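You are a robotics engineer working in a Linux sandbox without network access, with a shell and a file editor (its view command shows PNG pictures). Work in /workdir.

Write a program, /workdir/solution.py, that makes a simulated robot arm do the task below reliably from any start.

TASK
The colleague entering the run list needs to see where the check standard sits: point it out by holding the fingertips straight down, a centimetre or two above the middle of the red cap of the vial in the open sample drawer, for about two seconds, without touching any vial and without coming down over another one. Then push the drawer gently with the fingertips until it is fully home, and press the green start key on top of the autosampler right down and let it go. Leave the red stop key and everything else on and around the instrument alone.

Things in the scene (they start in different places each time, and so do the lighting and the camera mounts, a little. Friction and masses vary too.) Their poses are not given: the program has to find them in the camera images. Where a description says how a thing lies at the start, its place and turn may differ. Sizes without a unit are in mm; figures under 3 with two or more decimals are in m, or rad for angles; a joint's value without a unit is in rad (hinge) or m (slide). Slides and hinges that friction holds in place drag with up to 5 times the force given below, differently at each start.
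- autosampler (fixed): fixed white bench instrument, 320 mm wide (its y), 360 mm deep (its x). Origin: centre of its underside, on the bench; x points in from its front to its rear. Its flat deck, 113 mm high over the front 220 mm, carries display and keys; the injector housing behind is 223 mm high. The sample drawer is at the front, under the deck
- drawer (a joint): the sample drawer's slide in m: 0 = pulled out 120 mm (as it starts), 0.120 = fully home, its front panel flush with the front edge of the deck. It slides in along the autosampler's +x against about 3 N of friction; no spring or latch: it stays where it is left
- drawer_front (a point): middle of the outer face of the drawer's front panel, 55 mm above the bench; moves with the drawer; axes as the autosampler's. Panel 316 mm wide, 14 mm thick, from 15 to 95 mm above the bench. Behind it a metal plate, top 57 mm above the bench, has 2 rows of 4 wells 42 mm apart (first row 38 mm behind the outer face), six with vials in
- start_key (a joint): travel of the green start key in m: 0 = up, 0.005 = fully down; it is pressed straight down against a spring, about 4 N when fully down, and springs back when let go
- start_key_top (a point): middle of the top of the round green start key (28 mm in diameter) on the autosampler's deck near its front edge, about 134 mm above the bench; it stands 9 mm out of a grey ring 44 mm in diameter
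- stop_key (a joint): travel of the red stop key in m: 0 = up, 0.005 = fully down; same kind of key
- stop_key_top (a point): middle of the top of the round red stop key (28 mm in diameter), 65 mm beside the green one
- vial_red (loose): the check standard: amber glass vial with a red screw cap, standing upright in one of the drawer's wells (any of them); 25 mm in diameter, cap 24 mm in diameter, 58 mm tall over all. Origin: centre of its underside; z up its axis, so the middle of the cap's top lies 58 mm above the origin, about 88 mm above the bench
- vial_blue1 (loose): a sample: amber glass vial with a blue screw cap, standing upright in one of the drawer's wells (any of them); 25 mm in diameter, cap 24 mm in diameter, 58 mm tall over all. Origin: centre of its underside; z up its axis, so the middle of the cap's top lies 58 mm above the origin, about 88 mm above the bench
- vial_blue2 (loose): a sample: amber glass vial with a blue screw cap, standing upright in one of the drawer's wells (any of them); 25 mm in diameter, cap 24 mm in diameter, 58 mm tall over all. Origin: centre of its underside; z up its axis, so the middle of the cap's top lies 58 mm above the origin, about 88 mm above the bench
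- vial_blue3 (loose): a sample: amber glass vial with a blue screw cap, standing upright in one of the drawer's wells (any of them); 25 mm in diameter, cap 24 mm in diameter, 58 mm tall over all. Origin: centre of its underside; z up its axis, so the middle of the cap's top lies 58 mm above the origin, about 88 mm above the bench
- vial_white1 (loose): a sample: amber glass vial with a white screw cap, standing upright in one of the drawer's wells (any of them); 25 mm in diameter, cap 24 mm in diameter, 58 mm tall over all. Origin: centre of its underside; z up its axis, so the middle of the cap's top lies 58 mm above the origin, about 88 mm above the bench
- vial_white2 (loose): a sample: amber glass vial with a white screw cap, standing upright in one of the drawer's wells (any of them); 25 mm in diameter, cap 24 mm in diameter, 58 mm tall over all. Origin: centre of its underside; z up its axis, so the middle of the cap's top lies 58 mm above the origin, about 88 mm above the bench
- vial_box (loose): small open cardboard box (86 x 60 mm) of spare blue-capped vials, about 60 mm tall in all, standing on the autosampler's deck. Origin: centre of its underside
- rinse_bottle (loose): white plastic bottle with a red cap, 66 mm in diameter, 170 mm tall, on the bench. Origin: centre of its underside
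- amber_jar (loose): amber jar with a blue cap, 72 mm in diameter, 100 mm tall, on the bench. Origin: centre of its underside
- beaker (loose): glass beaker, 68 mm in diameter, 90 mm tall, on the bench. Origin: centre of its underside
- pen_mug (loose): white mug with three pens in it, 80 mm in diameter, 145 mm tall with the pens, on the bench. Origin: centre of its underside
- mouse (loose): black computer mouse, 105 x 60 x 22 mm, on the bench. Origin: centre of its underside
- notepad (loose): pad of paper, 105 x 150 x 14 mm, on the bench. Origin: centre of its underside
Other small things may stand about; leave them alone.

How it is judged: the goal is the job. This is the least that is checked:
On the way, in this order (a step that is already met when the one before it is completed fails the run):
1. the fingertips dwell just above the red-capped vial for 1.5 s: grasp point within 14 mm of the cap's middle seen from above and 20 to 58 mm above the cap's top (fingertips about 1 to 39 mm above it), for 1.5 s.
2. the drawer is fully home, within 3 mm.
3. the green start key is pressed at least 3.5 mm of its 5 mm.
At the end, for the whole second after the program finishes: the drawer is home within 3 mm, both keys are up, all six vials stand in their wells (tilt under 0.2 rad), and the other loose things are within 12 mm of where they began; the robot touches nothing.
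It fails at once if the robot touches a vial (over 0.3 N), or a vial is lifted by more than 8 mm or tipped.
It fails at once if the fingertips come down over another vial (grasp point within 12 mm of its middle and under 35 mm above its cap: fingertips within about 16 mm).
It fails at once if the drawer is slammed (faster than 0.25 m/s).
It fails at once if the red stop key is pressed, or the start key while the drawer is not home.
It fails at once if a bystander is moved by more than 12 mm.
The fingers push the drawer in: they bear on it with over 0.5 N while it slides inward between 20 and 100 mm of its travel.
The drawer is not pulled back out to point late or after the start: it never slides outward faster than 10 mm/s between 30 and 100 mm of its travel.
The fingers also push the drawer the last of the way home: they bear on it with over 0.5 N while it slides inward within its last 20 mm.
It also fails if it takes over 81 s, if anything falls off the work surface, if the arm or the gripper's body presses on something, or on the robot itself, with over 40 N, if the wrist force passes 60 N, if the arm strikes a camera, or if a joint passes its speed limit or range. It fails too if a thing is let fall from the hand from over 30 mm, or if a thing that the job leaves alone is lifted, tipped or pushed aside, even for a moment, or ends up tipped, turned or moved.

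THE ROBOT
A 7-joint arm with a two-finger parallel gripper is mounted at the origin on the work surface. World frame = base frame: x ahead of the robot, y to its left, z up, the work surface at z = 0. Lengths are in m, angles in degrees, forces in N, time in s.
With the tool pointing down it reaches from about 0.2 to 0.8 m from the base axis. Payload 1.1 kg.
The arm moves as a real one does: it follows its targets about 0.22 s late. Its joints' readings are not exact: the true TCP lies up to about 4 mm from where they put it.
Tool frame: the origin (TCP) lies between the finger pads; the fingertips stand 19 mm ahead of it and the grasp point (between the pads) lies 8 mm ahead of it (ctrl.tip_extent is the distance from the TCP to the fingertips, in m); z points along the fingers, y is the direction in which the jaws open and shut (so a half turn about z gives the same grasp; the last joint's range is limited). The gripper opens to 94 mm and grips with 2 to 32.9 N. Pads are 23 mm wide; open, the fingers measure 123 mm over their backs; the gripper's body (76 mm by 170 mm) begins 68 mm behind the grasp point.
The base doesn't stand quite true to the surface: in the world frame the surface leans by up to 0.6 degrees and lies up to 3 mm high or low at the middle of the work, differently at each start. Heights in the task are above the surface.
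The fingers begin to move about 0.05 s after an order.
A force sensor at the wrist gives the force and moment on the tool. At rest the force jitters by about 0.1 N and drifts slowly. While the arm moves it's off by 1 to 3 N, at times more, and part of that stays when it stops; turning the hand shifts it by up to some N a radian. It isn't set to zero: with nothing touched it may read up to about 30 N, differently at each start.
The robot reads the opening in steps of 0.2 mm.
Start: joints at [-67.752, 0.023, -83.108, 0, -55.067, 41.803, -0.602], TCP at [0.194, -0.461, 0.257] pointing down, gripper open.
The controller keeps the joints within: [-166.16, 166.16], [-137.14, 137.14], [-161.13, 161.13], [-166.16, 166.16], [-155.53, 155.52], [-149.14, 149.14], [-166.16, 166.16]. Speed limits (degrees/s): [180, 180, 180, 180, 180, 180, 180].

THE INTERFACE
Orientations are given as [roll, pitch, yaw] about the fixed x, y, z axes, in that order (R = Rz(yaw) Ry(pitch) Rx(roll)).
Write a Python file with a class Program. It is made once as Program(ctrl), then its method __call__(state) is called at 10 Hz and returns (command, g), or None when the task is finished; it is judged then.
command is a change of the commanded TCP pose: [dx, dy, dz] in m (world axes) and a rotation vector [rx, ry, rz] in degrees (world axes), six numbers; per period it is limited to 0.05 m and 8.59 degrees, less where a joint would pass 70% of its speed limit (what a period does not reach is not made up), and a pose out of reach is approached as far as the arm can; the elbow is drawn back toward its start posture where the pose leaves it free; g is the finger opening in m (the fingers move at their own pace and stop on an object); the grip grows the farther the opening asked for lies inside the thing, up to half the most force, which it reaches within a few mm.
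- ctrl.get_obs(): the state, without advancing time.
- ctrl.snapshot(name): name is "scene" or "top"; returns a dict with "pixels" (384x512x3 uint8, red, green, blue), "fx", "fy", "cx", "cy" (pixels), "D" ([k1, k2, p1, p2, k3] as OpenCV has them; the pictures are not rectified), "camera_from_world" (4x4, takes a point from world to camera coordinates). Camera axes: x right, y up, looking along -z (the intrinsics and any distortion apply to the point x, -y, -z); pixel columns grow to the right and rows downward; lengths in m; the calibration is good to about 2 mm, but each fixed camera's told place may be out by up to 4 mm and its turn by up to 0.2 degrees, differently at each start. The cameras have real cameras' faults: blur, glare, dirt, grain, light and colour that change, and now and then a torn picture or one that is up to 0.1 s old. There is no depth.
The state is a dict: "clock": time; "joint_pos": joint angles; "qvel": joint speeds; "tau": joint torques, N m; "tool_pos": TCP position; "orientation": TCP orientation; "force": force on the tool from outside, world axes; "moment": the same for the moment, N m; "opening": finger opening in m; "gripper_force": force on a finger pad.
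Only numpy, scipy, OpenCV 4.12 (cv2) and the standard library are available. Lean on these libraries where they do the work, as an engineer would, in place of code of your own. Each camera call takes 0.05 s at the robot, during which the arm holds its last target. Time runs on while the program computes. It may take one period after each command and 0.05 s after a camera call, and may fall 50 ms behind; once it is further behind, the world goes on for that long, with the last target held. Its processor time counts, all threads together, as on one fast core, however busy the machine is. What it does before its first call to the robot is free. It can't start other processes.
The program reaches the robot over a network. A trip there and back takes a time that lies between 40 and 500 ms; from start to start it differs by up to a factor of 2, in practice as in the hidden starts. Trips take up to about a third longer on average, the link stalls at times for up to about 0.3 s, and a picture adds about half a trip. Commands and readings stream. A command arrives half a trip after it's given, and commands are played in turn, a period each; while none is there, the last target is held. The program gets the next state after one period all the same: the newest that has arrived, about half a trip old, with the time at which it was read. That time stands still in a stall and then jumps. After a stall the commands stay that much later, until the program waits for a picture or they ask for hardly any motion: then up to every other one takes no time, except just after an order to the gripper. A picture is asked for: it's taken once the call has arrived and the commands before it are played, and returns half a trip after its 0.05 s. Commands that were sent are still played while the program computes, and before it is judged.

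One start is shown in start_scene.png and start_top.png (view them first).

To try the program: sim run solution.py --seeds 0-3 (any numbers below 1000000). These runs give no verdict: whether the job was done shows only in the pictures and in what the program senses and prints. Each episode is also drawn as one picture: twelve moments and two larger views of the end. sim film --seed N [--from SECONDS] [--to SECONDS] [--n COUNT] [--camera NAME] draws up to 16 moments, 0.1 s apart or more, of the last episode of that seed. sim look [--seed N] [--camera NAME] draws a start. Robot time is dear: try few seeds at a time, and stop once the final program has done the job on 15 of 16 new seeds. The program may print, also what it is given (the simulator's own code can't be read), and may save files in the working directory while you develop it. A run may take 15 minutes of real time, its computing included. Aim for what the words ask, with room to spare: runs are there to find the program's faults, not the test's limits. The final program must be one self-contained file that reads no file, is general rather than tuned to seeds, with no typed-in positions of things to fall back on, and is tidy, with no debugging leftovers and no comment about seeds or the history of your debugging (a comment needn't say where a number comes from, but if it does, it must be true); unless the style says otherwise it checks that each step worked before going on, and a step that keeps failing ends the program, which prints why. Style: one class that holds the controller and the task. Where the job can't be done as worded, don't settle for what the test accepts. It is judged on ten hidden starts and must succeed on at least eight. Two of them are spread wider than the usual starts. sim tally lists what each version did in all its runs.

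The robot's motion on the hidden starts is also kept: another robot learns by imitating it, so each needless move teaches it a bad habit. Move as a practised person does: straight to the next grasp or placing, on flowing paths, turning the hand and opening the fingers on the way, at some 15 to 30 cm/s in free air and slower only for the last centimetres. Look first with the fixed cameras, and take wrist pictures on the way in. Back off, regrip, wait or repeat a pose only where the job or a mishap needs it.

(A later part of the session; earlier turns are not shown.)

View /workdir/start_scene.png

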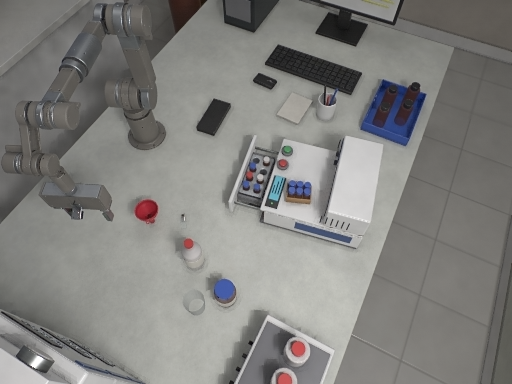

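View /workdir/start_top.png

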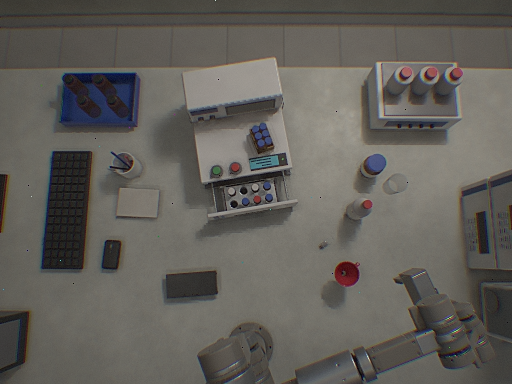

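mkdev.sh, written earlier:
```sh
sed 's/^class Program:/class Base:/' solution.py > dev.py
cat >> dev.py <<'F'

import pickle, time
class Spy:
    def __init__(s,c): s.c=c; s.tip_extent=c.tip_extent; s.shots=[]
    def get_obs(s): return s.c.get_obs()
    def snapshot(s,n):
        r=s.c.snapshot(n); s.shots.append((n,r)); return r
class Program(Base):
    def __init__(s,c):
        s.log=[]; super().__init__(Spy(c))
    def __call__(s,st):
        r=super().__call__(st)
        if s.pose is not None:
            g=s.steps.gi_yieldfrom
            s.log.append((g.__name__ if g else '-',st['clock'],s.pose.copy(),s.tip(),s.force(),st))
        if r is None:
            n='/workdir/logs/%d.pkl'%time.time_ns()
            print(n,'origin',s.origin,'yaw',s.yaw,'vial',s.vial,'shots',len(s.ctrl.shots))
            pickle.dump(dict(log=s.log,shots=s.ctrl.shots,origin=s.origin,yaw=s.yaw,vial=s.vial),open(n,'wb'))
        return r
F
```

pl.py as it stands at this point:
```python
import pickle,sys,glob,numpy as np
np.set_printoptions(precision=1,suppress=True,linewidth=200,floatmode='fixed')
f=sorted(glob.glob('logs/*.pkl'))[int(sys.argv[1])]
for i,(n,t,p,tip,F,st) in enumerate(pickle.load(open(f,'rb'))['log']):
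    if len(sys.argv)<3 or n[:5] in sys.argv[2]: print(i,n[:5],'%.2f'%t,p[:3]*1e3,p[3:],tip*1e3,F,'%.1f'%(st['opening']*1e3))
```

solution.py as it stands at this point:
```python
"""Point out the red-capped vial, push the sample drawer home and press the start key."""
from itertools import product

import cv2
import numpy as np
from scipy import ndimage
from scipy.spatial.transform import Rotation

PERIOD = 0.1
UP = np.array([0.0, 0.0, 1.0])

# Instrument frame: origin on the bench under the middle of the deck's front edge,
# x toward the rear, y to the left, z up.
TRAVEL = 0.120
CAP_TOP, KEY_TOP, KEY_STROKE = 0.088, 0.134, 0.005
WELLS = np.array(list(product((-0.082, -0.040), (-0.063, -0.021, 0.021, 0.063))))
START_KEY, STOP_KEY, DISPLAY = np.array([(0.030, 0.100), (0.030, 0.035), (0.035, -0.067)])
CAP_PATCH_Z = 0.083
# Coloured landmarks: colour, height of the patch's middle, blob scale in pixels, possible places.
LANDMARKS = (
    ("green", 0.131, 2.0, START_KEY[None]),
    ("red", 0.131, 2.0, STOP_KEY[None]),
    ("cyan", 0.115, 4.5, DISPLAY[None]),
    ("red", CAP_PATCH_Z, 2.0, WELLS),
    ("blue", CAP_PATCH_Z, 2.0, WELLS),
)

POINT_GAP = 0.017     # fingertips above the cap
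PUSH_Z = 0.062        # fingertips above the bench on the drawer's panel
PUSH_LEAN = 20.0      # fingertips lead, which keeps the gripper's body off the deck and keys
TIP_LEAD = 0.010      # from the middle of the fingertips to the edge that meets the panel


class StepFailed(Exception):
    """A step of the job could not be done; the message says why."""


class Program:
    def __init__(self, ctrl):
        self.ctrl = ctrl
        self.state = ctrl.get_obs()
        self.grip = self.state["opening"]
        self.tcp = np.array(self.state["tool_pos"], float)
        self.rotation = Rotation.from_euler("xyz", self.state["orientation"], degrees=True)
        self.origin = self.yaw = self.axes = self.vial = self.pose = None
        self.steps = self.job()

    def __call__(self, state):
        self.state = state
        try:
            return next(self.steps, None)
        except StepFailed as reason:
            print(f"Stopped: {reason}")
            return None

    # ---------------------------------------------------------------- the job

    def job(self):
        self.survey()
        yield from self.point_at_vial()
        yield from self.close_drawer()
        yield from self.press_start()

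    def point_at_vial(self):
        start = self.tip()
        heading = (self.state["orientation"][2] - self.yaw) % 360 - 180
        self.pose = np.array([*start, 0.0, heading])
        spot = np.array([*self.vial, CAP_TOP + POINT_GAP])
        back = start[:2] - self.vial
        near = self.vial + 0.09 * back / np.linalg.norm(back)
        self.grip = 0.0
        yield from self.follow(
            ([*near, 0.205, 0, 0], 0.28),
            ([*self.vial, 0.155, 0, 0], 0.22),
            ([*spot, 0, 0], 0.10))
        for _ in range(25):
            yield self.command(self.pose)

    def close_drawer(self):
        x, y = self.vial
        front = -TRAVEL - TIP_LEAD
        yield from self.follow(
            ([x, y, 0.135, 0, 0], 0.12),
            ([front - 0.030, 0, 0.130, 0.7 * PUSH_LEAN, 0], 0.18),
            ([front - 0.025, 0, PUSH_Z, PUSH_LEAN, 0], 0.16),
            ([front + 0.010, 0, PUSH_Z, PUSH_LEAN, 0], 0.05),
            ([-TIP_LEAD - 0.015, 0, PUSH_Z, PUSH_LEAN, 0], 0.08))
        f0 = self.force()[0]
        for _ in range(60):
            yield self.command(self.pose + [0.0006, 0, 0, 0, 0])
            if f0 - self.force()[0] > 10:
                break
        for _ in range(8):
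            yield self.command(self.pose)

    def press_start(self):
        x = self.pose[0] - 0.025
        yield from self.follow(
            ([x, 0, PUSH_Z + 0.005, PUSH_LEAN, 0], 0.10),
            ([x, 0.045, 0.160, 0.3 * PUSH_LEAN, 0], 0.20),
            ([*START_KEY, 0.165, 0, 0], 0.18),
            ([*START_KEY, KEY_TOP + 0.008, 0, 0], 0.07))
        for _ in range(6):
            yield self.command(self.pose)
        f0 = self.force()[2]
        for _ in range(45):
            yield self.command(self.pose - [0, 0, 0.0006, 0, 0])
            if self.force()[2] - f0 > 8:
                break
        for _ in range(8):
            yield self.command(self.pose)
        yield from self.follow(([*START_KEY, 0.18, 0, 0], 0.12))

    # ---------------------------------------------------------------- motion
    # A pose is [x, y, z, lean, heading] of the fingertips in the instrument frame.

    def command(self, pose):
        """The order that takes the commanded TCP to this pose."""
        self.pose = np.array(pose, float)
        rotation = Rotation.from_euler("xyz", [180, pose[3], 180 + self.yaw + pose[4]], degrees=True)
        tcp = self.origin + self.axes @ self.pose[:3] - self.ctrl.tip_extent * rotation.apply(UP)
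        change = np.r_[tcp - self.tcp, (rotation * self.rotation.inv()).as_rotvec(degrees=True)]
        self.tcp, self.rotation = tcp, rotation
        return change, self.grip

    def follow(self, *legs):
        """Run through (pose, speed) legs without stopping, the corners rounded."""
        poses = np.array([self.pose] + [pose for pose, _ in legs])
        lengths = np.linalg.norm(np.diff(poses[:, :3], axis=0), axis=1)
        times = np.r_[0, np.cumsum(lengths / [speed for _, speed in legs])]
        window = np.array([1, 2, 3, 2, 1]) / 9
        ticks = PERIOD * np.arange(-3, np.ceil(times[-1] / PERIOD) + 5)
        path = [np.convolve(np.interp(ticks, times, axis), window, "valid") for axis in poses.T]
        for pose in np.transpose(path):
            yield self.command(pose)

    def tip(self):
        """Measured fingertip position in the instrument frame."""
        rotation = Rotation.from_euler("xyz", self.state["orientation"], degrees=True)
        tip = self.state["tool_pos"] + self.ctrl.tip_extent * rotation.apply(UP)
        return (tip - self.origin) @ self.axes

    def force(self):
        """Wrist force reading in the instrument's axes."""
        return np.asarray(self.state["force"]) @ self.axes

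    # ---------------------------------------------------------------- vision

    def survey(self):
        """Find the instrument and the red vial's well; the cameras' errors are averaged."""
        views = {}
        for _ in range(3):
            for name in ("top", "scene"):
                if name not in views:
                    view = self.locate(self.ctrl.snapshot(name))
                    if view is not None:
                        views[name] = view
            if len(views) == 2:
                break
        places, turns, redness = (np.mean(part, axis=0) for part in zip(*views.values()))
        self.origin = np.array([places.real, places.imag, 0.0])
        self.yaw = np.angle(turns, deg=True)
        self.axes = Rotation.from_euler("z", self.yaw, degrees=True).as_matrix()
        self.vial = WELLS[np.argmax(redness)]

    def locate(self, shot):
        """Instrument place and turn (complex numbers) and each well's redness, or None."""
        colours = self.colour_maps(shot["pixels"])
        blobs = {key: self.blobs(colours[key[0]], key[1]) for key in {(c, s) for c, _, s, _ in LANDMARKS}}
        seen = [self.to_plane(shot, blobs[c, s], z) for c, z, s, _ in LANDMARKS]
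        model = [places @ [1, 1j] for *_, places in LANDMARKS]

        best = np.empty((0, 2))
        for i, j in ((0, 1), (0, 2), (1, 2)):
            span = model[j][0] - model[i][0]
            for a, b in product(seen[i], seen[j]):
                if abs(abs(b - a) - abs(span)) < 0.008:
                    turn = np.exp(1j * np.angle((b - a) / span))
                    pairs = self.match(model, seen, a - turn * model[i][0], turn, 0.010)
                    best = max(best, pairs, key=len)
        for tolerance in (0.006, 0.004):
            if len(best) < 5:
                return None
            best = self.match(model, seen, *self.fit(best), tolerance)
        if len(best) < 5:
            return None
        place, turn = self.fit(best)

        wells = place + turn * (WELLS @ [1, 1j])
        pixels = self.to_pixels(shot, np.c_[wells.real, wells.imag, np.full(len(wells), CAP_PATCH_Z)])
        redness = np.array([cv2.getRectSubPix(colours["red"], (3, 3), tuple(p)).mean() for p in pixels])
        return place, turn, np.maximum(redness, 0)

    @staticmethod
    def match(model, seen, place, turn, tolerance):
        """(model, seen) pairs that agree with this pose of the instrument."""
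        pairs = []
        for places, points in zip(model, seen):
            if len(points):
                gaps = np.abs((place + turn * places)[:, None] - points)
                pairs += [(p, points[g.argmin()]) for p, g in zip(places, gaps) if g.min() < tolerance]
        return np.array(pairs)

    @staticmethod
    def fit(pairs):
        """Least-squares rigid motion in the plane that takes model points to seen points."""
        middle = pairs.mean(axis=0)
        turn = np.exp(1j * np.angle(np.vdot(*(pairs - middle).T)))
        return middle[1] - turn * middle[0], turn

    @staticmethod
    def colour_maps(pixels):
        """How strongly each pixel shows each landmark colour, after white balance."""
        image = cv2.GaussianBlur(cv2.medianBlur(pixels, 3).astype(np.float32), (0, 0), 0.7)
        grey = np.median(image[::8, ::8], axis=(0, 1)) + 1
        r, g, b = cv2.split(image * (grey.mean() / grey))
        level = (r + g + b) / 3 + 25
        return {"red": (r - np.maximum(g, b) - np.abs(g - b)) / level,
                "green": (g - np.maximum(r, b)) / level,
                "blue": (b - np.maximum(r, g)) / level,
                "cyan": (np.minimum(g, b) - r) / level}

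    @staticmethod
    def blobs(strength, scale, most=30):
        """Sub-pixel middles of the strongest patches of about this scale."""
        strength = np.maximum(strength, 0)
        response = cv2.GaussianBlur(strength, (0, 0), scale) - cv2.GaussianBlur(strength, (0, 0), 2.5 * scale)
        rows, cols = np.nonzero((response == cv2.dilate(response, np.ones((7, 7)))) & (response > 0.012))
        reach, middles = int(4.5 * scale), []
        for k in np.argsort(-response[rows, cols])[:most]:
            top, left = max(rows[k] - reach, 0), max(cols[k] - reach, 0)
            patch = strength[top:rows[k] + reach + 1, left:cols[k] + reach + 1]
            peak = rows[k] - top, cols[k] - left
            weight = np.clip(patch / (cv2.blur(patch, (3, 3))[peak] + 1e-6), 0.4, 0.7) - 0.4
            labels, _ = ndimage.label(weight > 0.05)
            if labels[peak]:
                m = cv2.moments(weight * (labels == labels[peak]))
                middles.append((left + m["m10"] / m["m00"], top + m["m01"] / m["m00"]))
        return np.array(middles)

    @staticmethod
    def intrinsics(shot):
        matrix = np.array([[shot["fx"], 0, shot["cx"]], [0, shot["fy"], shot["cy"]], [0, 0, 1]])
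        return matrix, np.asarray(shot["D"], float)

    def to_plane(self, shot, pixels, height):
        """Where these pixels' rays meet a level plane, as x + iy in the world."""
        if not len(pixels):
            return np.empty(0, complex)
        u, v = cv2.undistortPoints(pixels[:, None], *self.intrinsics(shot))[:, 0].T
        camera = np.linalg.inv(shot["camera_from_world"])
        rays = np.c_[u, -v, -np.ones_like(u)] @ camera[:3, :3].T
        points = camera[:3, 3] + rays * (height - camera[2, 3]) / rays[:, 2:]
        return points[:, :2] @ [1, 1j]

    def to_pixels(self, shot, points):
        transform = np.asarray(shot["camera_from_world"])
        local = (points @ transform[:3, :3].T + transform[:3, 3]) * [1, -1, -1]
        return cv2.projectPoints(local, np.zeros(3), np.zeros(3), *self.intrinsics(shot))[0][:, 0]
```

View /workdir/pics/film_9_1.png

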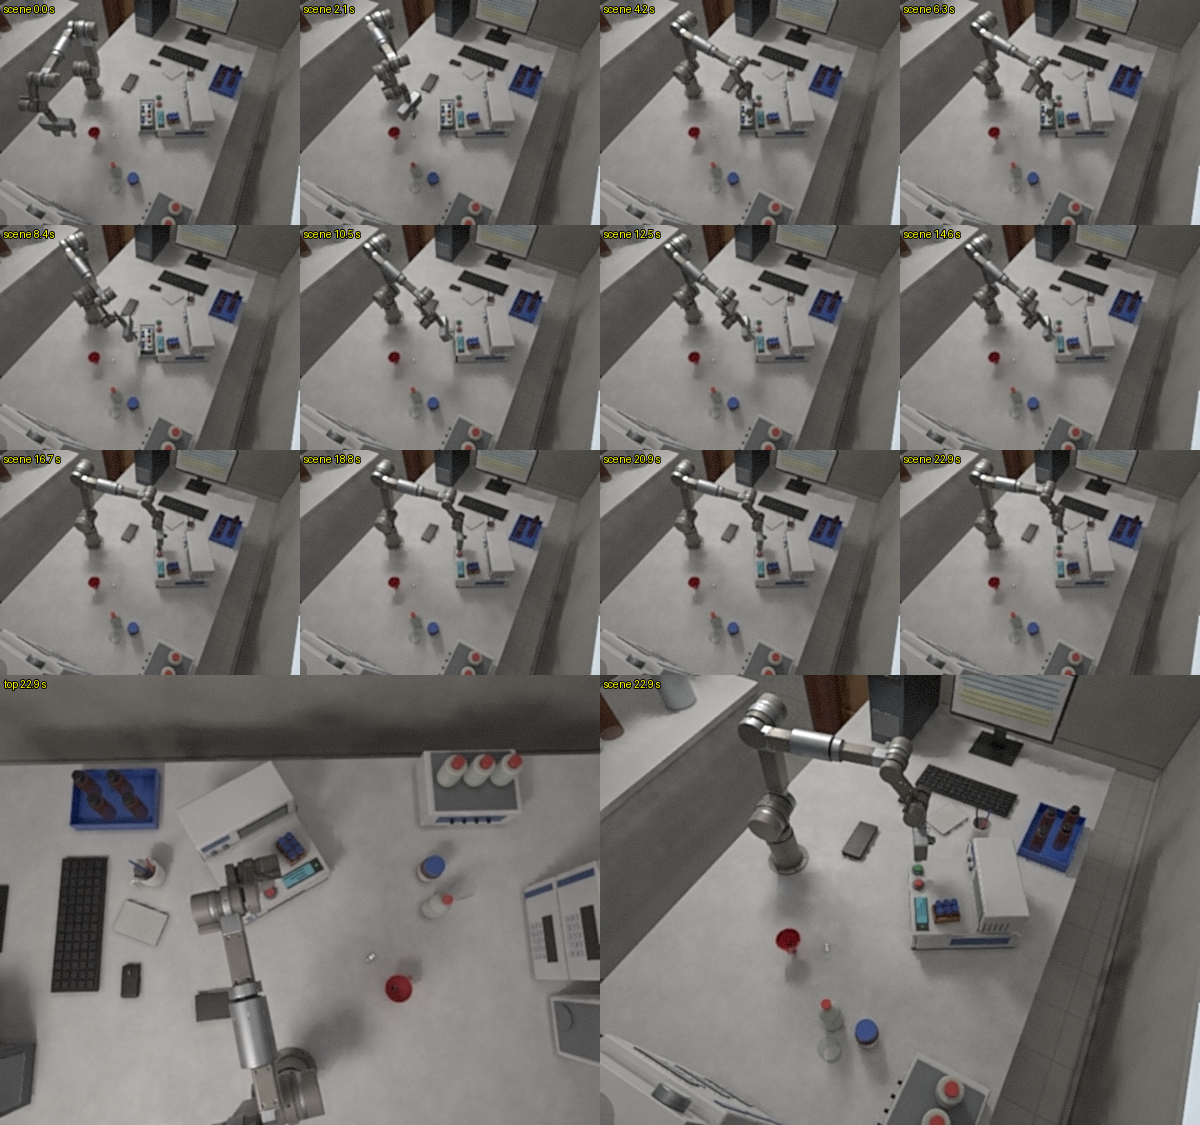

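```bash
cd /workdir; cat > edit.py <<'E'
s=open('solution.py').read()
a=s.index('POINT_GAP =');b=s.index('    def tip(self)')
s=s[:a]+'''POINT_GAP = 0.016     # fingertips above the cap
DWELL = 1.6           # seconds seen at the spot; the link's and the arm's delays make it about two
PUSH_Z = 0.062        # fingertips above the bench on the drawer's panel
PUSH_LEAN = 20.0      # degrees; the fingertips lead, keeping the gripper's body off deck and keys
TIP_LEAD = 0.010      # from the middle of the fingertips to the edge that meets the panel
DOUBT = 0.012         # how far cameras and arm together may misplace a surface
CREEP = 0.007         # m/s into a hard stop, slow because the force is read late
SMOOTHING = np.array([1, 2, 3, 2, 1]) / 9


class StepFailed(Exception):
    """A step of the job could not be done; the message says why."""


class Program:
    """Looks once with the fixed cameras, then runs the job as a generator of commands.

    A pose is [x, y, z, lean, heading] of the fingertips in the instrument frame.
    """

    def __init__(self, ctrl):
        self.ctrl = ctrl
        self.state = ctrl.get_obs()
        self.origin = self.yaw = self.axes = self.vial = None
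        self.tcp = self.rotation = self.pose = self.aims = None
        self.steps = self.job()

    def __call__(self, state):
        self.state = state
        try:
            return next(self.steps, None)
        except StepFailed as reason:
            print(f"Stopped: {reason}")
            return None

    # ---------------------------------------------------------------- the job

    def job(self):
        self.survey()
        self.start_from_reading()
        yield from self.point_at_vial()
        yield from self.close_drawer()
        yield from self.press_start()
        print("Done: pointed at the red cap, closed the drawer and pressed start.")

    def point_at_vial(self):
        """Come in above the things on the bench, drop over the red cap and stay there."""
        spot = np.array([*self.vial, CAP_TOP + POINT_GAP])
        back = self.pose[:2] - self.vial
        near = self.vial + 0.09 * back / np.linalg.norm(back)
        yield from self.follow(([*near, 0.205, 0, 0], 0.28), ([*self.vial, 0.150, 0, 0], 0.22))
        for _ in range(3):
            yield from self.follow(([*spot, 0, 0], 0.10))
            if (yield from self.hold_until(lambda: np.linalg.norm(self.tip() - spot) < 0.004, DWELL)):
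                return
            self.start_from_reading()
        raise StepFailed("the fingertips would not settle above the red cap")

    def close_drawer(self):
        """Hop over the front panel, push it in and feel for its end stop."""
        front = -TRAVEL - TIP_LEAD
        yield from self.follow(
            ([*self.vial, 0.132, 0, 0], 0.12),
            ([front - 0.030, 0, 0.130, 0.7 * PUSH_LEAN, 0], 0.18),
            ([front - 0.026, 0, PUSH_Z, PUSH_LEAN, 0], 0.16),
            ([front - DOUBT, 0, PUSH_Z, PUSH_LEAN, 0], 0.07))
        earliest_home = yield from self.slide_drawer(front)
        home = False
        for firmness in (4.0, 10.0):
            stop = yield from self.creep_to_stop(INWARD, front + TRAVEL + DOUBT + 0.008, firmness)
            home = stop is not None and stop > earliest_home - 0.003
            if home or stop is None:
                break
        yield from self.follow(([self.pose[0] - 0.026, 0, PUSH_Z + 0.005, PUSH_LEAN, 0], 0.13))
        if not home:
            yield from self.hold_until(lambda: True, 0.5)
            raise StepFailed("the drawer's end stop was not met" if stop is None
                             else "the drawer jams before it is home")

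    def slide_drawer(self, front):
        """Push the drawer nearly home. Returns the least fingertip x at which it can be home."""
        places, loads = [], []
        goal = front - DOUBT + TRAVEL
        while self.aims[-1][0] < goal - 1e-6:
            places.append(self.tip()[0])
            loads.append(-self.force()[0])
            if loads[-1] - loads[0] > 30:
                self.halt()
                break
            goal = self.last_free_place(np.array(places), np.array(loads), front) + TRAVEL
            x = self.aims[-1][0]
            speed = 0.04 if x < front + DOUBT else 0.09
            yield self.command([min(x + speed * PERIOD, goal), 0, PUSH_Z, PUSH_LEAN, 0])
        return goal

    @staticmethod
    def last_free_place(places, loads, front):
        """Where the fingertips last were before they felt the panel, or a safe bound on it."""
        free, sliding = places < front - DOUBT, places > front + DOUBT
        if free.any() and sliding.any():
            idle, pushing = np.median(loads[free]), np.median(loads[sliding])
            if pushing - idle > 1.5:
                first = np.argmax(~free & (loads > (idle + pushing) / 2))
                return np.clip(places[max(first - 1, 0)], front - DOUBT, front + DOUBT)
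        return front - DOUBT

    def press_start(self):
        """Rise past the deck's edge, press the green key to its stop and lift off."""
        bottom = KEY_TOP - KEY_STROKE
        yield from self.follow(
            ([self.aims[-1][0], 0.055, 0.160, 0.3 * PUSH_LEAN, 0], 0.20),
            ([*START_KEY, 0.162, 0, 0], 0.16))
        for _ in range(2):
            yield from self.follow(([*START_KEY, KEY_TOP + 0.001, 0, 0], 0.07))
            stop = yield from self.creep_to_stop(-UP, DOUBT + 0.004 - bottom, 4.0)
            yield from self.follow(([*START_KEY, KEY_TOP + 0.045, 0, 0], 0.15))
            if not (yield from self.hold_until(lambda: self.tip()[2] > KEY_TOP + 0.035, 0.0)):
                raise StepFailed("the fingertips did not lift off the start key")
            if stop is not None and abs(-stop - bottom) < DOUBT:
                return
        raise StepFailed("the start key did not bottom out where it should")

    # ---------------------------------------------------------------- motion

    def command(self, aim):
        """The next order, fingers shut. Recent aims are averaged, which rounds the corners."""
        self.aims.append(np.array(aim, float))
        self.pose = SMOOTHING @ np.array(self.aims)
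        lean, heading = self.pose[3:]
        rotation = Rotation.from_euler("xyz", [180, lean, 180 + self.yaw + heading], degrees=True)
        tcp = self.origin + self.axes @ self.pose[:3] - self.ctrl.tip_extent * rotation.apply(UP)
        change = np.r_[tcp - self.tcp, (rotation * self.rotation.inv()).as_rotvec(degrees=True)]
        self.tcp, self.rotation = tcp, rotation
        return change, 0.0

    def start_from_reading(self):
        """Take the measured pose of the resting, downward-pointing hand as the commanded one."""
        self.tcp = np.array(self.state["tool_pos"], float)
        self.rotation = Rotation.from_euler("xyz", self.state["orientation"], degrees=True)
        self.pose = np.array([*self.tip(), 0.0, (self.state["orientation"][2] - self.yaw) % 360 - 180])
        self.halt()

    def halt(self):
        """Drop the motion still waiting in the smoothing."""
        self.aims = deque([self.pose] * len(SMOOTHING), maxlen=len(SMOOTHING))

    def follow(self, *legs):
        """Aim along straight (pose, speed) legs; the next move runs on from them without a stop."""
        for pose, speed in legs:
            start = self.aims[-1]
            count = max(1, round(np.linalg.norm(pose[:3] - start[:3]) / (speed * PERIOD)))
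            for aim in np.linspace(start, pose, count + 1)[1:]:
                yield self.command(aim)

    def hold_until(self, condition, duration):
        """Keep the aim until the condition has held this long. Returns whether it did."""
        since = None
        for _ in range(round((duration + 3.0) / PERIOD)):
            yield self.command(self.aims[-1])
            if not condition():
                since = None
                continue
            since = self.state["clock"] if since is None else since
            if self.state["clock"] - since >= duration - 1e-3:
                return True
        return False

    def creep_to_stop(self, direction, limit, firmness):
        """Advance until the force rises by `firmness` N within a millimetre of travel.

        Returns how far along the direction the fingertips stopped, or None at the limit.
        """
        history, stale = [], 0
        while self.aims[-1][:3] @ direction < limit and stale < 30:
            clock, place, load = self.state["clock"], self.tip() @ direction, -self.force() @ direction
            stale = stale + 1 if history and clock == history[-1][0] else 0
            history.append((clock, place, load))
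            before = next((f for _, p, f in reversed(history) if p < place - 0.001), history[0][2])
            if load - before > firmness:
                self.halt()
                return place
            step = CREEP * PERIOD if stale < 2 else 0.0   # no pressing on blind while the link stalls
            yield self.command(self.aims[-1] + np.r_[step * direction, 0, 0])
        self.halt()
        return None

'''+s[b:]
a=s.index('        views = {}');b=s.index('    def locate(')
s=s[:a]+'''        views = {}
        for _ in range(3):
            for name in CAMERAS:
                if name not in views and (view := self.locate(self.ctrl.snapshot(name))):
                    views[name] = view
            if len(views) == len(CAMERAS):
                (place_a, turn_a, _), (place_b, turn_b, _) = views.values()
                if abs(place_a - place_b) < 0.020 and abs(np.angle(turn_a / turn_b, deg=True)) < 3:
                    break
                views.clear()
        if not views:
            raise StepFailed("the cameras do not show the autosampler, or disagree on its place")
        place, turn, redness = (np.mean(part, axis=0) for part in zip(*views.values()))
        second, first = np.sort(redness)[-2:]
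        if first < 0.08 or first < 2 * second:
            raise StepFailed("no single well shows a red cap")
        self.origin = np.array([place.real, place.imag, 0.0])
        self.yaw = np.angle(turn, deg=True)
        self.axes = Rotation.from_euler("z", self.yaw, degrees=True).as_matrix()
        self.vial = WELLS[np.argmax(redness)]

'''+s[b:]
s=s.replace('UP = np.array([0.0, 0.0, 1.0])','CAMERAS = ("top", "scene")\nINWARD, UP = np.array([1.0, 0.0, 0.0]), np.array([0.0, 0.0, 1.0])').replace('from itertools','from collections import deque\nfrom itertools')
s=s.replace('''        best = np.empty((0, 2))
''','''        # Any two of the keys and the display propose a pose; the one most landmarks fit wins.
        best = np.empty((0, 2))
''')
open('solution.py','w').write(s)
E
python3 edit.py; sh mkdev.sh; sim run dev.py --seeds 23; python3 pl.py -1
cat > sm.py <<'E'
import pickle,sys,glob,numpy as np
from solution import *
np.set_printoptions(precision=1,suppress=True,linewidth=200,floatmode='fixed')
p=Program.__new__(Program)
for f in sorted(glob.glob('logs/*.pkl'))[-int(sys.argv[1]):]:
    D=pickle.load(open(f,'rb'));L=D['log']
    n=np.array([l[0][:5] for l in L]);t=np.array([l[1] for l in L]);c=np.array([l[2] for l in L]);tip=np.array([l[3] for l in L])*1e3;F=np.array([l[4] for l in L])
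    v=[p.locate(s) for _,s in D['shots']]; v=[x for x in v if x]
    spot=np.r_[D['vial'],.104]*1e3; k=np.linalg.norm(tip-spot,axis=1)<4
    low=(tip[:,2]<70); sl=low&(tip[:,0]>-110)&(tip[:,0]<-30); fr=(tip[:,2]<110)&(tip[:,0]<-142)
    key=tip[:,1]>90
    vel=np.diff(tip[:,0])/np.maximum(np.diff(t),.05)
    print(f[-10:-4],D['origin'][:2]*1e3,'yaw %.0f'%D['yaw'],'shots',len(D['shots']),'dis %.1f'%(abs(v[0][0]-v[-1][0])*1e3),'dwell %.1f'%np.ptp(t[k]),'drag %.1f'%(np.median(F[fr,0])-np.median(F[sl,0])),'vmax %.0f'%vel[low[1:]].max(),'home %.1f'%tip[low,0].max(),'Fd %.0f'%np.linalg.norm(F[low]-np.median(F[fr],0),axis=1).max(),'key',tip[key][tip[key,2].argmin()],'Fk %.0f'%(F[key,2].max()-F[-1,2]),'zcross %.0f'%tip[(tip[:,0]>0)&(tip[:,1]<85),2].min(),'T %.1f'%t[-1])
E
python3 sm.py 1
```

```text
seed 23: ran (16.81 s)
  peaks (forces smoothed over 0.04 s; joint_speed as a share of its limit): {'wrist_N': 34.41, 'joint_speed': 0.27}
  printed:
    Done: pointed at the red cap, closed the drawer and pressed start.
    /workdir/logs/1799223592599978699.pkl origin [6.35736528e-01 6.26483098e-04 0.00000000e+00] yaw -32.6400794464652 vial [-0.082  0.021] shots 2
seed 23 drawn, picture: /workdir/pics/film_10_23.png
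1 run
0 point 0.00 [-123.1 -623.3  237.5] [  0.0 -34.3] [-123.3 -626.4  237.7] [-7.5 -0.1 -0.7] 94.1
1 point 0.79 [-122.5 -614.0  236.9] [  0.0 -33.7] [-123.3 -626.4  237.7] [-7.5 -0.1 -0.7] 94.1
2 point 0.89 [-121.4 -595.4  235.8] [  0.0 -32.6] [-123.3 -626.4  237.7] [-7.5 -0.1 -0.7] 94.1
3 point 0.99 [-119.8 -570.6  234.4] [  0.0 -31.1] [-123.3 -626.4  237.7] [-7.5 -0.0 -0.6] 93.3
4 point 1.09 [-118.0 -542.8  232.8] [  0.0 -29.3] [-123.3 -626.4  237.7] [-7.4 -0.1 -0.7] 78.4
5 point 1.19 [-116.2 -514.9  231.1] [  0.0 -27.6] [-122.8 -625.6  237.8] [-7.6 -0.4 -0.7] 58.5
6 point 1.29 [-114.4 -487.0  229.5] [  0.0 -25.9] [-122.0 -618.4  237.5] [-8.4 -0.8 -0.4] 38.2
7 point 1.39 [-112.7 -459.1  227.9] [  0.0 -24.2] [-121.2 -603.1  236.8] [-7.7 -1.2 -1.1] 17.9
8 point 1.49 [-110.9 -431.2  226.2] [  0.0 -22.4] [-119.5 -582.2  236.0] [-6.8 -0.0 -0.9] 2.8
9 point 1.59 [-109.1 -403.4  224.6] [  0.0 -20.7] [-117.6 -557.7  234.8] [-7.0 -1.4  0.4] 0.4
10 point 1.69 [-107.3 -375.5  223.0] [  0.0 -19.0] [-115.7 -531.2  233.5] [-7.8 -0.1  0.1] 0.4
11 point 1.79 [-105.5 -347.6  221.3] [  0.0 -17.3] [-113.7 -503.9  231.9] [-7.7  0.5 -0.3] 0.4
12 point 1.89 [-103.8 -319.7  219.7] [  0.0 -15.5] [-111.9 -476.3  230.3] [-8.0  0.0 -0.7] 0.4
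13 point 1.99 [-102.0 -291.8  218.1] [  0.0 -13.8] [-110.0 -448.6  228.7] [-9.0 -0.8 -1.8] 0.4
14 point 2.09 [-100.2 -264.0  216.4] [  0.0 -12.1] [-108.1 -420.8  227.0] [-7.0 -1.3 -0.9] 0.4
15 point 2.19 [ -98.4 -236.1  214.8] [  0.0 -10.4] [-106.3 -393.0  225.4] [-8.8  0.5  0.5] 0.4
16 point 2.29 [ -96.6 -208.2  213.2] [ 0.0 -8.6] [-104.7 -365.1  223.7] [-8.8  1.4 -0.7] 0.4
17 point 2.39 [ -94.9 -180.3  211.5] [ 0.0 -6.9] [-103.9 -337.3  223.4] [-9.4  1.2 -1.6] 0.4
18 point 2.49 [ -93.1 -152.5  209.9] [ 0.0 -5.2] [-104.6 -309.7  221.6] [-9.2  1.4 -0.8] 0.4
19 point 2.59 [ -91.3 -124.6  208.3] [ 0.0 -3.5] [-104.5 -282.3  217.7] [-8.8  1.5 -1.1] 0.4
20 point 2.69 [-89.6 -97.8 205.6] [ 0.0 -1.9] [-102.2 -254.7  215.8] [-8.8  1.4 -0.3] 0.4
21 point 2.79 [-88.0 -73.2 200.8] [ 0.0 -0.8] [-100.0 -227.1  214.3] [-8.4  2.7  0.1] 0.4
22 point 2.89 [-86.7 -52.0 193.0] [ 0.0 -0.2] [ -98.2 -199.4  212.8] [-8.4  0.3 -1.5] 0.4
23 point 2.99 [-85.4 -32.9 183.0] [0.0 0.0] [ -96.3 -171.8  211.3] [-9.4  0.9 -1.1] 0.4
24 point 3.09 [-84.3 -14.9 172.0] [0.0 0.0] [ -94.5 -144.2  209.7] [-9.2  1.3 -0.2] 0.4
25 point 3.19 [-83.3   1.0 161.2] [0.0 0.0] [ -92.7 -117.4  207.3] [-10.6   0.7  -0.2] 0.4
26 point 3.29 [-82.5  13.0 150.8] [0.0 0.0] [-91.0 -92.1 203.3] [-10.0   1.0  -0.5] 0.4
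27 point 3.39 [-82.1  19.0 141.0] [0.0 0.0] [-89.7 -69.1 197.0] [-10.1   1.6  -0.4] 0.4
28 point 3.49 [-82.0  21.0 131.6] [0.0 0.0] [-88.5 -48.4 188.7] [-8.8  2.5 -0.5] 0.4
29 point 3.59 [-82.0  21.0 122.4] [0.0 0.0] [-87.9 -29.8 178.9] [-9.6  0.2 -0.3] 0.4
30 point 3.69 [-82.0  21.0 114.2] [0.0 0.0] [-87.6 -13.5 168.5] [-10.6   0.6  -0.5] 0.4
31 point 3.79 [-82.0  21.0 108.1] [0.0 0.0] [-86.5   0.3 158.1] [-10.5   1.0  -0.6] 0.4
32 point 3.89 [-82.0  21.0 105.0] [0.0 0.0] [-84.7  10.6 148.1] [-9.9  0.7 -0.3] 0.4
33 point 3.99 [-82.0  21.0 104.0] [0.0 0.0] [-83.2  16.7 138.8] [-9.9  0.2 -0.7] 0.4
34 point 4.09 [-82.0  21.0 104.0] [0.0 0.0] [-80.3  21.1 132.4] [-10.0   1.2   0.5] 0.4
35 point 4.19 [-82.0  21.0 104.0] [0.0 0.0] [-79.8  22.2 124.2] [-9.9  1.7 -0.2] 0.4
36 point 4.29 [-82.0  21.0 104.0] [0.0 0.0] [-80.9  21.6 115.6] [-9.7  0.4 -1.5] 0.4
37 point 4.39 [-82.0  21.0 104.0] [0.0 0.0] [-81.5  21.3 110.0] [-9.8  0.7 -1.1] 0.4
38 point 4.49 [-82.0  21.0 104.0] [0.0 0.0] [-81.4  20.8 107.2] [-9.8  1.0 -0.4] 0.4
39 point 4.59 [-82.0  21.0 104.0] [0.0 0.0] [-81.4  20.8 106.1] [-9.8  1.2 -0.7] 0.4
40 point 4.69 [-82.0  21.0 104.0] [0.0 0.0] [-81.4  20.8 105.6] [-9.9  1.3 -0.4] 0.4
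41 point 4.79 [-82.0  21.0 104.0] [0.0 0.0] [-81.5  20.8 105.3] [-9.8  1.3 -0.5] 0.4
42 point 4.89 [-82.0  21.0 104.0] [0.0 0.0] [-81.5  20.8 105.1] [-10.0   1.0  -0.5] 0.4
43 point 4.99 [-82.0  21.0 104.0] [0.0 0.0] [-81.5  20.8 105.0] [-9.9  1.3 -0.5] 0.4
44 point 5.09 [-82.0  21.0 104.0] [0.0 0.0] [-81.5  20.8 104.9] [-10.0   1.1  -0.4] 0.4
45 point 5.19 [-82.0  21.0 104.0] [0.0 0.0] [-81.5  20.8 104.9] [-9.8  1.2 -0.7] 0.4
46 point 5.29 [-82.0  21.0 104.0] [0.0 0.0] [-81.5  20.8 104.9] [-10.1   1.1  -0.4] 0.4
47 point 5.39 [-82.0  21.0 104.0] [0.0 0.0] [-81.5  20.8 104.9] [-9.9  1.1 -0.6] 0.4
48 point 5.49 [-82.0  21.0 104.0] [0.0 0.0] [-81.5  20.9 104.8] [-9.9  1.0 -0.5] 0.4
49 point 5.59 [-82.0  21.0 104.0] [0.0 0.0] [-81.4  20.9 104.8] [-10.0   0.9  -0.5] 0.4
50 point 5.69 [-82.0  21.0 104.0] [0.0 0.0] [-81.4  20.9 104.8] [-10.0   1.1  -0.5] 0.4
51 point 5.79 [-82.0  21.0 104.0] [0.0 0.0] [-81.4  20.9 104.8] [-10.1   1.1  -0.5] 0.4
52 point 5.89 [-82.0  21.0 104.0] [0.0 0.0] [-81.4  20.9 104.8] [-10.0   1.0  -0.5] 0.4
53 point 5.99 [-82.0  21.0 104.0] [0.0 0.0] [-81.4  20.9 104.8] [-9.9  1.2 -0.5] 0.4
54 close 6.09 [-82.0  21.0 105.6] [0.0 0.0] [-81.4  20.9 104.8] [-10.0   1.1  -0.5] 0.4
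55 close 6.19 [-82.0  21.0 110.2] [0.0 0.0] [-81.4  20.9 104.8] [-10.0   1.1  -0.5] 0.4
56 close 6.29 [-84.2  20.4 117.9] [0.4 0.0] [-81.4  20.9 104.8] [-10.1   1.1  -0.5] 0.4
57 close 6.39 [-90.7  18.7 125.6] [1.6 0.0] [-81.3  20.9 104.7] [-10.0   1.1  -0.5] 0.4
58 close 6.49 [-103.7   15.2  129.9] [3.9 0.0] [-81.3  20.9 104.8] [-10.0   1.1  -0.4] 0.4
59 close 6.59 [-121.0   10.5  131.0] [7.0 0.0] [-81.9  20.5 104.6] [-9.7  0.8 -0.5] 0.4
60 close 6.69 [-138.2    5.8  128.7] [10.3  0.0] [-83.7  19.3 104.4] [-9.3  1.1 -0.9] 0.4
61 close 6.79 [-150.9    2.3  122.7] [13.1  0.0] [-85.0  19.2 110.1] [-9.1  1.1 -0.7] 0.4
62 close 6.89 [-156.7    0.6  111.2] [15.3  0.0] [-88.0  19.2 120.8] [-9.4  1.1 -0.0] 0.4
63 close 6.99 [-158.0    0.0   96.0] [17.0  0.0] [-97.3  16.9 127.2] [-9.6  1.7  0.1] 0.4
64 close 7.06 [-156.3    0.0   80.9] [18.3  0.0] [-106.3   14.5  129.5] [-9.1  1.9 -0.7] 0.4
65 close 7.06 [-153.3    0.0   69.6] [19.3  0.0] [-106.3   14.5  129.5] [-9.1  1.9 -0.7] 0.4
66 close 7.29 [-148.7    0.0   63.9] [19.8  0.0] [-139.9    5.6  126.4] [-10.1   0.9  -0.3] 0.4
67 close 7.39 [-143.3    0.0   62.0] [20.0  0.0] [-149.5    2.5  119.8] [-9.7  1.4 -1.1] 0.4
68 close 7.49 [-138.3    0.0   62.0] [20.0  0.0] [-154.1    1.1  115.5] [-9.9  1.7 -0.9] 0.4
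69 close 7.59 [-134.0    0.0   62.0] [20.0  0.0] [-155.5    0.1  109.7] [-8.9  1.1 -0.2] 0.4
70 close 7.69 [-130.0    0.0   62.0] [20.0  0.0] [-155.8   -0.5   98.8] [-9.1  1.2 -1.0] 0.4
71 close 7.79 [-126.0    0.0   62.0] [20.0  0.0] [-154.9   -0.5   88.2] [-9.8  1.2 -0.7] 0.4
72 close 7.89 [-121.4    0.0   62.0] [20.0  0.0] [-152.1    0.2   79.2] [-10.3  -0.2  -0.9] 0.4
73 close 7.99 [-115.8    0.0   62.0] [20.0  0.0] [-148.9    0.2   71.2] [-9.7  1.3 -0.7] 0.4
74 close 8.09 [-108.4    0.0   62.0] [20.0  0.0] [-146.3    1.8   66.3] [-9.4  1.2 -1.1] 0.4
75 close 8.19 [-100.0    0.0   62.0] [20.0  0.0] [-143.9    1.0   61.9] [-10.3   1.1  -0.4] 0.4
76 close 8.29 [-91.0   0.0  62.0] [20.0  0.0] [-139.9   -1.2   59.4] [-10.5   0.9  -0.5] 0.4
77 close 8.39 [-82.0   0.0  62.0] [20.0  0.0] [-133.6   -0.9   60.6] [-9.9  1.0 -0.7] 0.4
78 close 8.49 [-73.0   0.0  62.0] [20.0  0.0] [-128.5   -0.7   61.5] [-20.8   2.9   2.7] 0.4
79 close 8.59 [-64.0   0.0  62.0] [20.0  0.0] [-124.4   -0.7   61.5] [-20.5   2.4   3.1] 0.4
80 close 8.69 [-55.0   0.0  62.0] [20.0  0.0] [-118.9   -0.8   61.6] [-21.2   2.1   3.4] 0.4
81 close 8.79 [-46.0   0.0  62.0] [20.0  0.0] [-112.2   -0.8   61.6] [-21.0   1.5   3.4] 0.4
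82 close 8.89 [-37.0   0.0  62.0] [20.0  0.0] [-104.4   -0.9   61.6] [-20.6   1.9   4.1] 0.4
83 close 8.99 [-28.4   0.0  62.0] [20.0  0.0] [-95.9  -0.9  61.7] [-20.1   2.0   4.6] 0.4
84 close 9.09 [-21.1   0.0  62.0] [20.0  0.0] [-87.0  -1.0  61.8] [-20.0   1.5   5.3] 0.4
85 close 9.19 [-16.1   0.0  62.0] [20.0  0.0] [-78.1  -1.1  61.8] [-21.2   1.4   5.3] 0.4
86 close 9.29 [-13.4   0.0  62.0] [20.0  0.0] [-69.1  -1.1  61.9] [-20.5   1.0   5.9] 0.4
87 close 9.39 [-12.2   0.0  62.0] [20.0  0.0] [-60.1  -1.2  62.0] [-20.2   0.9   6.2] 0.4
88 close 9.49 [-11.5   0.0  62.0] [20.0  0.0] [-51.1  -1.3  62.0] [-21.1   0.6   5.7] 0.4
89 close 9.59 [-10.8   0.0  62.0] [20.0  0.0] [-42.2  -1.3  62.1] [-20.9   1.0   5.9] 0.4
90 close 9.69 [-10.1   0.0  62.0] [20.0  0.0] [-33.7  -1.4  62.1] [-21.0   1.0   5.8] 0.4
91 close 9.79 [-9.4  0.0 62.0] [20.0  0.0] [-26.3  -1.5  62.2] [-19.9   1.0   6.6] 0.4
92 close 9.89 [-8.7  0.0 62.0] [20.0  0.0] [-20.7  -1.5  62.2] [-20.4   0.9   6.8] 0.4
93 close 9.99 [-8.0  0.0 62.0] [20.0  0.0] [-17.0  -1.5  62.3] [-20.5   1.0   6.2] 0.4
94 close 10.09 [-7.3  0.0 62.0] [20.0  0.0] [-14.9  -1.6  62.3] [-19.8   1.2   6.2] 0.4
95 close 10.19 [-6.6  0.0 62.0] [20.0  0.0] [-13.6  -1.6  62.3] [-20.1   0.9   6.4] 0.4
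96 close 10.29 [-5.9  0.0 62.0] [20.0  0.0] [-12.6  -1.6  62.3] [-20.0   0.9   6.3] 0.4
97 close 10.39 [-5.2  0.0 62.0] [20.0  0.0] [-11.8  -1.6  62.3] [-20.1   1.1   6.2] 0.4
98 close 10.49 [-4.5  0.0 62.0] [20.0  0.0] [-11.1  -1.6  62.3] [-20.3   0.9   6.3] 0.4
99 close 10.59 [-3.8  0.0 62.0] [20.0  0.0] [-10.4  -1.6  62.3] [-20.3   1.0   6.5] 0.4
100 close 10.69 [-3.1  0.0 62.0] [20.0  0.0] [-9.7 -1.6 62.3] [-20.3   0.7   6.3] 0.4
101 close 10.79 [-2.4  0.0 62.0] [20.0  0.0] [-9.3 -1.6 62.3] [-22.5   0.9   8.1] 0.4
102 close 10.89 [-3.8  0.0 62.3] [20.0  0.0] [-9.2 -1.6 62.3] [-24.9   0.3   9.7] 0.4
103 close 10.99 [-8.2  0.0 63.1] [20.0  0.0] [-9.2 -1.6 62.3] [-27.4  -0.1  11.8] 0.4
104 press 11.09 [-15.4   1.2  66.6] [19.7  0.0] [-9.1 -1.6 62.3] [-30.1  -0.7  13.8] 0.4
105 press 11.19 [-22.6   4.9  74.2] [18.8  0.0] [-9.1 -1.6 62.3] [-32.7  -1.2  15.8] 0.4
106 press 11.29 [-26.9  12.2  87.4] [16.9  0.0] [-9.1 -1.6 62.3] [-35.0  -1.7  17.8] 0.4
107 press 11.39 [-28.4  22.0 104.2] [14.4  0.0] [-9.0 -1.6 62.3] [-37.7  -2.2  19.4] 0.4
108 press 11.49 [-28.4  33.0 122.8] [11.6  0.0] [-9.0 -1.6 62.3] [-37.7  -2.5  19.4] 0.4
109 press 11.59 [-27.1  43.8 139.4] [9.0 0.0] [-9.1 -1.6 62.3] [-36.6  -1.6  19.0] 0.4
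110 press 11.69 [-23.2  54.1 151.9] [6.7 0.0] [-9.2 -1.6 62.6] [-23.8   3.4   1.1] 0.4
111 press 11.79 [-15.4  63.8 158.4] [5.0 0.0] [-9.6 -1.8 64.4] [-11.3   0.7  -2.2] 0.4
112 press 11.89 [ -5.0  73.0 160.8] [3.6 0.0] [-15.3  -1.3  69.6] [-9.3 -0.5 -1.7] 0.4
113 press 11.99 [  6.6  82.0 161.2] [2.4 0.0] [-20.4   5.9  83.5] [-11.0   0.6  -0.9] 0.4
114 press 12.09 [ 17.0  90.0 160.8] [1.3 0.0] [-21.5  16.8 103.3] [-10.7   1.4  -0.9] 0.4
115 press 12.19 [ 24.8  96.0 158.8] [0.5 0.0] [-23.4  29.5 120.7] [-10.4   0.1  -1.0] 0.4
116 press 12.29 [ 28.7  99.0 154.5] [0.1 0.0] [-23.5  41.8 136.3] [-9.8  1.1  0.1] 0.4
117 press 12.39 [ 30.0 100.0 148.5] [0.0 0.0] [-20.0  52.6 149.1] [-9.8  0.1  0.4] 0.4
118 press 12.49 [ 30.0 100.0 142.4] [0.0 0.0] [-14.0  62.3 157.4] [-9.2  1.2  0.6] 0.4
119 press 12.59 [ 30.0 100.0 137.7] [0.0 0.0] [ -6.7  70.4 161.3] [-9.7  0.5 -0.3] 0.4
120 press 12.69 [ 30.0 100.0 135.0] [0.0 0.0] [  3.3  79.4 163.0] [-8.6  0.4 -0.3] 0.4
121 press 12.79 [ 30.0 100.0 133.6] [0.0 0.0] [ 13.0  87.3 162.9] [-9.3  0.4 -0.2] 0.4
122 press 12.89 [ 30.0 100.0 132.9] [0.0 0.0] [ 20.7  93.3 160.8] [-9.4  1.1 -0.1] 0.4
123 press 12.99 [ 30.0 100.0 132.2] [0.0 0.0] [ 25.6  97.0 156.9] [-9.8  1.1 -0.6] 0.4
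124 press 13.09 [ 30.0 100.0 131.5] [0.0 0.0] [ 28.1  98.9 151.5] [-10.1   0.9  -1.1] 0.4
125 press 13.19 [ 30.0 100.0 130.8] [0.0 0.0] [ 29.1  99.3 146.2] [-9.9  0.9 -0.6] 0.4
126 press 13.29 [ 30.0 100.0 130.1] [0.0 0.0] [ 30.1  99.8 143.3] [-9.9  0.5 -0.7] 0.4
127 press 13.39 [ 30.0 100.0 129.4] [0.0 0.0] [ 31.8 100.9 141.9] [-9.9  0.9 -0.5] 0.4
128 press 13.49 [ 30.0 100.0 128.7] [0.0 0.0] [ 31.9 100.9 139.4] [-9.2  1.2  0.7] 0.4
129 press 13.59 [ 30.0 100.0 128.0] [0.0 0.0] [ 31.9 100.9 137.3] [-8.8  1.4  1.5] 0.4
130 press 13.69 [ 30.0 100.0 127.3] [0.0 0.0] [ 31.9 100.8 136.0] [-8.4  1.9  2.1] 0.4
131 press 13.79 [ 30.0 100.0 126.6] [0.0 0.0] [ 31.9 100.8 134.8] [-8.1  2.2  3.1] 0.4
132 press 13.89 [ 30.0 100.0 128.5] [0.0 0.0] [ 31.9 100.8 134.6] [-9.1  1.4  8.5] 0.4
133 press 13.99 [ 30.0 100.0 134.4] [0.0 0.0] [ 31.9 100.8 134.6] [-9.8  1.0 11.1] 0.4
134 press 14.09 [ 30.0 100.0 146.0] [0.0 0.0] [ 31.9 100.8 134.5] [-10.5   0.2  13.7] 0.4
135 press 14.19 [ 30.0 100.0 159.6] [0.0 0.0] [ 31.9 100.8 134.5] [-11.2  -0.2  16.3] 0.4
136 press 14.29 [ 30.0 100.0 171.2] [0.0 0.0] [ 32.0 100.8 134.4] [-11.9  -0.8  18.8] 0.4
137 press 14.39 [ 30.0 100.0 177.1] [0.0 0.0] [ 32.0 100.9 134.4] [-12.5  -1.3  21.0] 0.4
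138 press 14.49 [ 30.0 100.0 179.0] [0.0 0.0] [ 32.0 100.8 134.3] [-12.7  -1.4  21.3] 0.4
139 press 14.59 [ 30.0 100.0 179.0] [0.0 0.0] [ 32.0 100.8 134.3] [-12.5  -1.2  21.1] 0.4
140 press 14.69 [ 30.0 100.0 179.0] [0.0 0.0] [ 31.9 100.8 134.7] [-6.7  3.3  4.3] 0.4
141 press 14.79 [ 30.0 100.0 179.0] [0.0 0.0] [ 30.3  99.6 138.3] [-8.3  2.5  0.2] 0.4
142 press 14.89 [ 30.0 100.0 179.0] [0.0 0.0] [ 28.2  97.9 146.6] [-10.0   1.2  -0.8] 0.4
143 press 14.99 [ 30.0 100.0 179.0] [0.0 0.0] [ 29.2  98.7 158.7] [-9.5  0.5 -1.1] 0.4
144 - 15.09 [ 30.0 100.0 179.0] [0.0 0.0] [ 30.2  99.5 169.5] [-10.4   1.4   0.0] 0.4
978699 [635.7   0.6] yaw -33 shots 2 dis 4.2 dwell 2.2 drag 10.9 vmax 90 home -9.0 Fd 35 key [ 32.0 100.8 134.3] Fk 21 zcross 163 T 15.1
```

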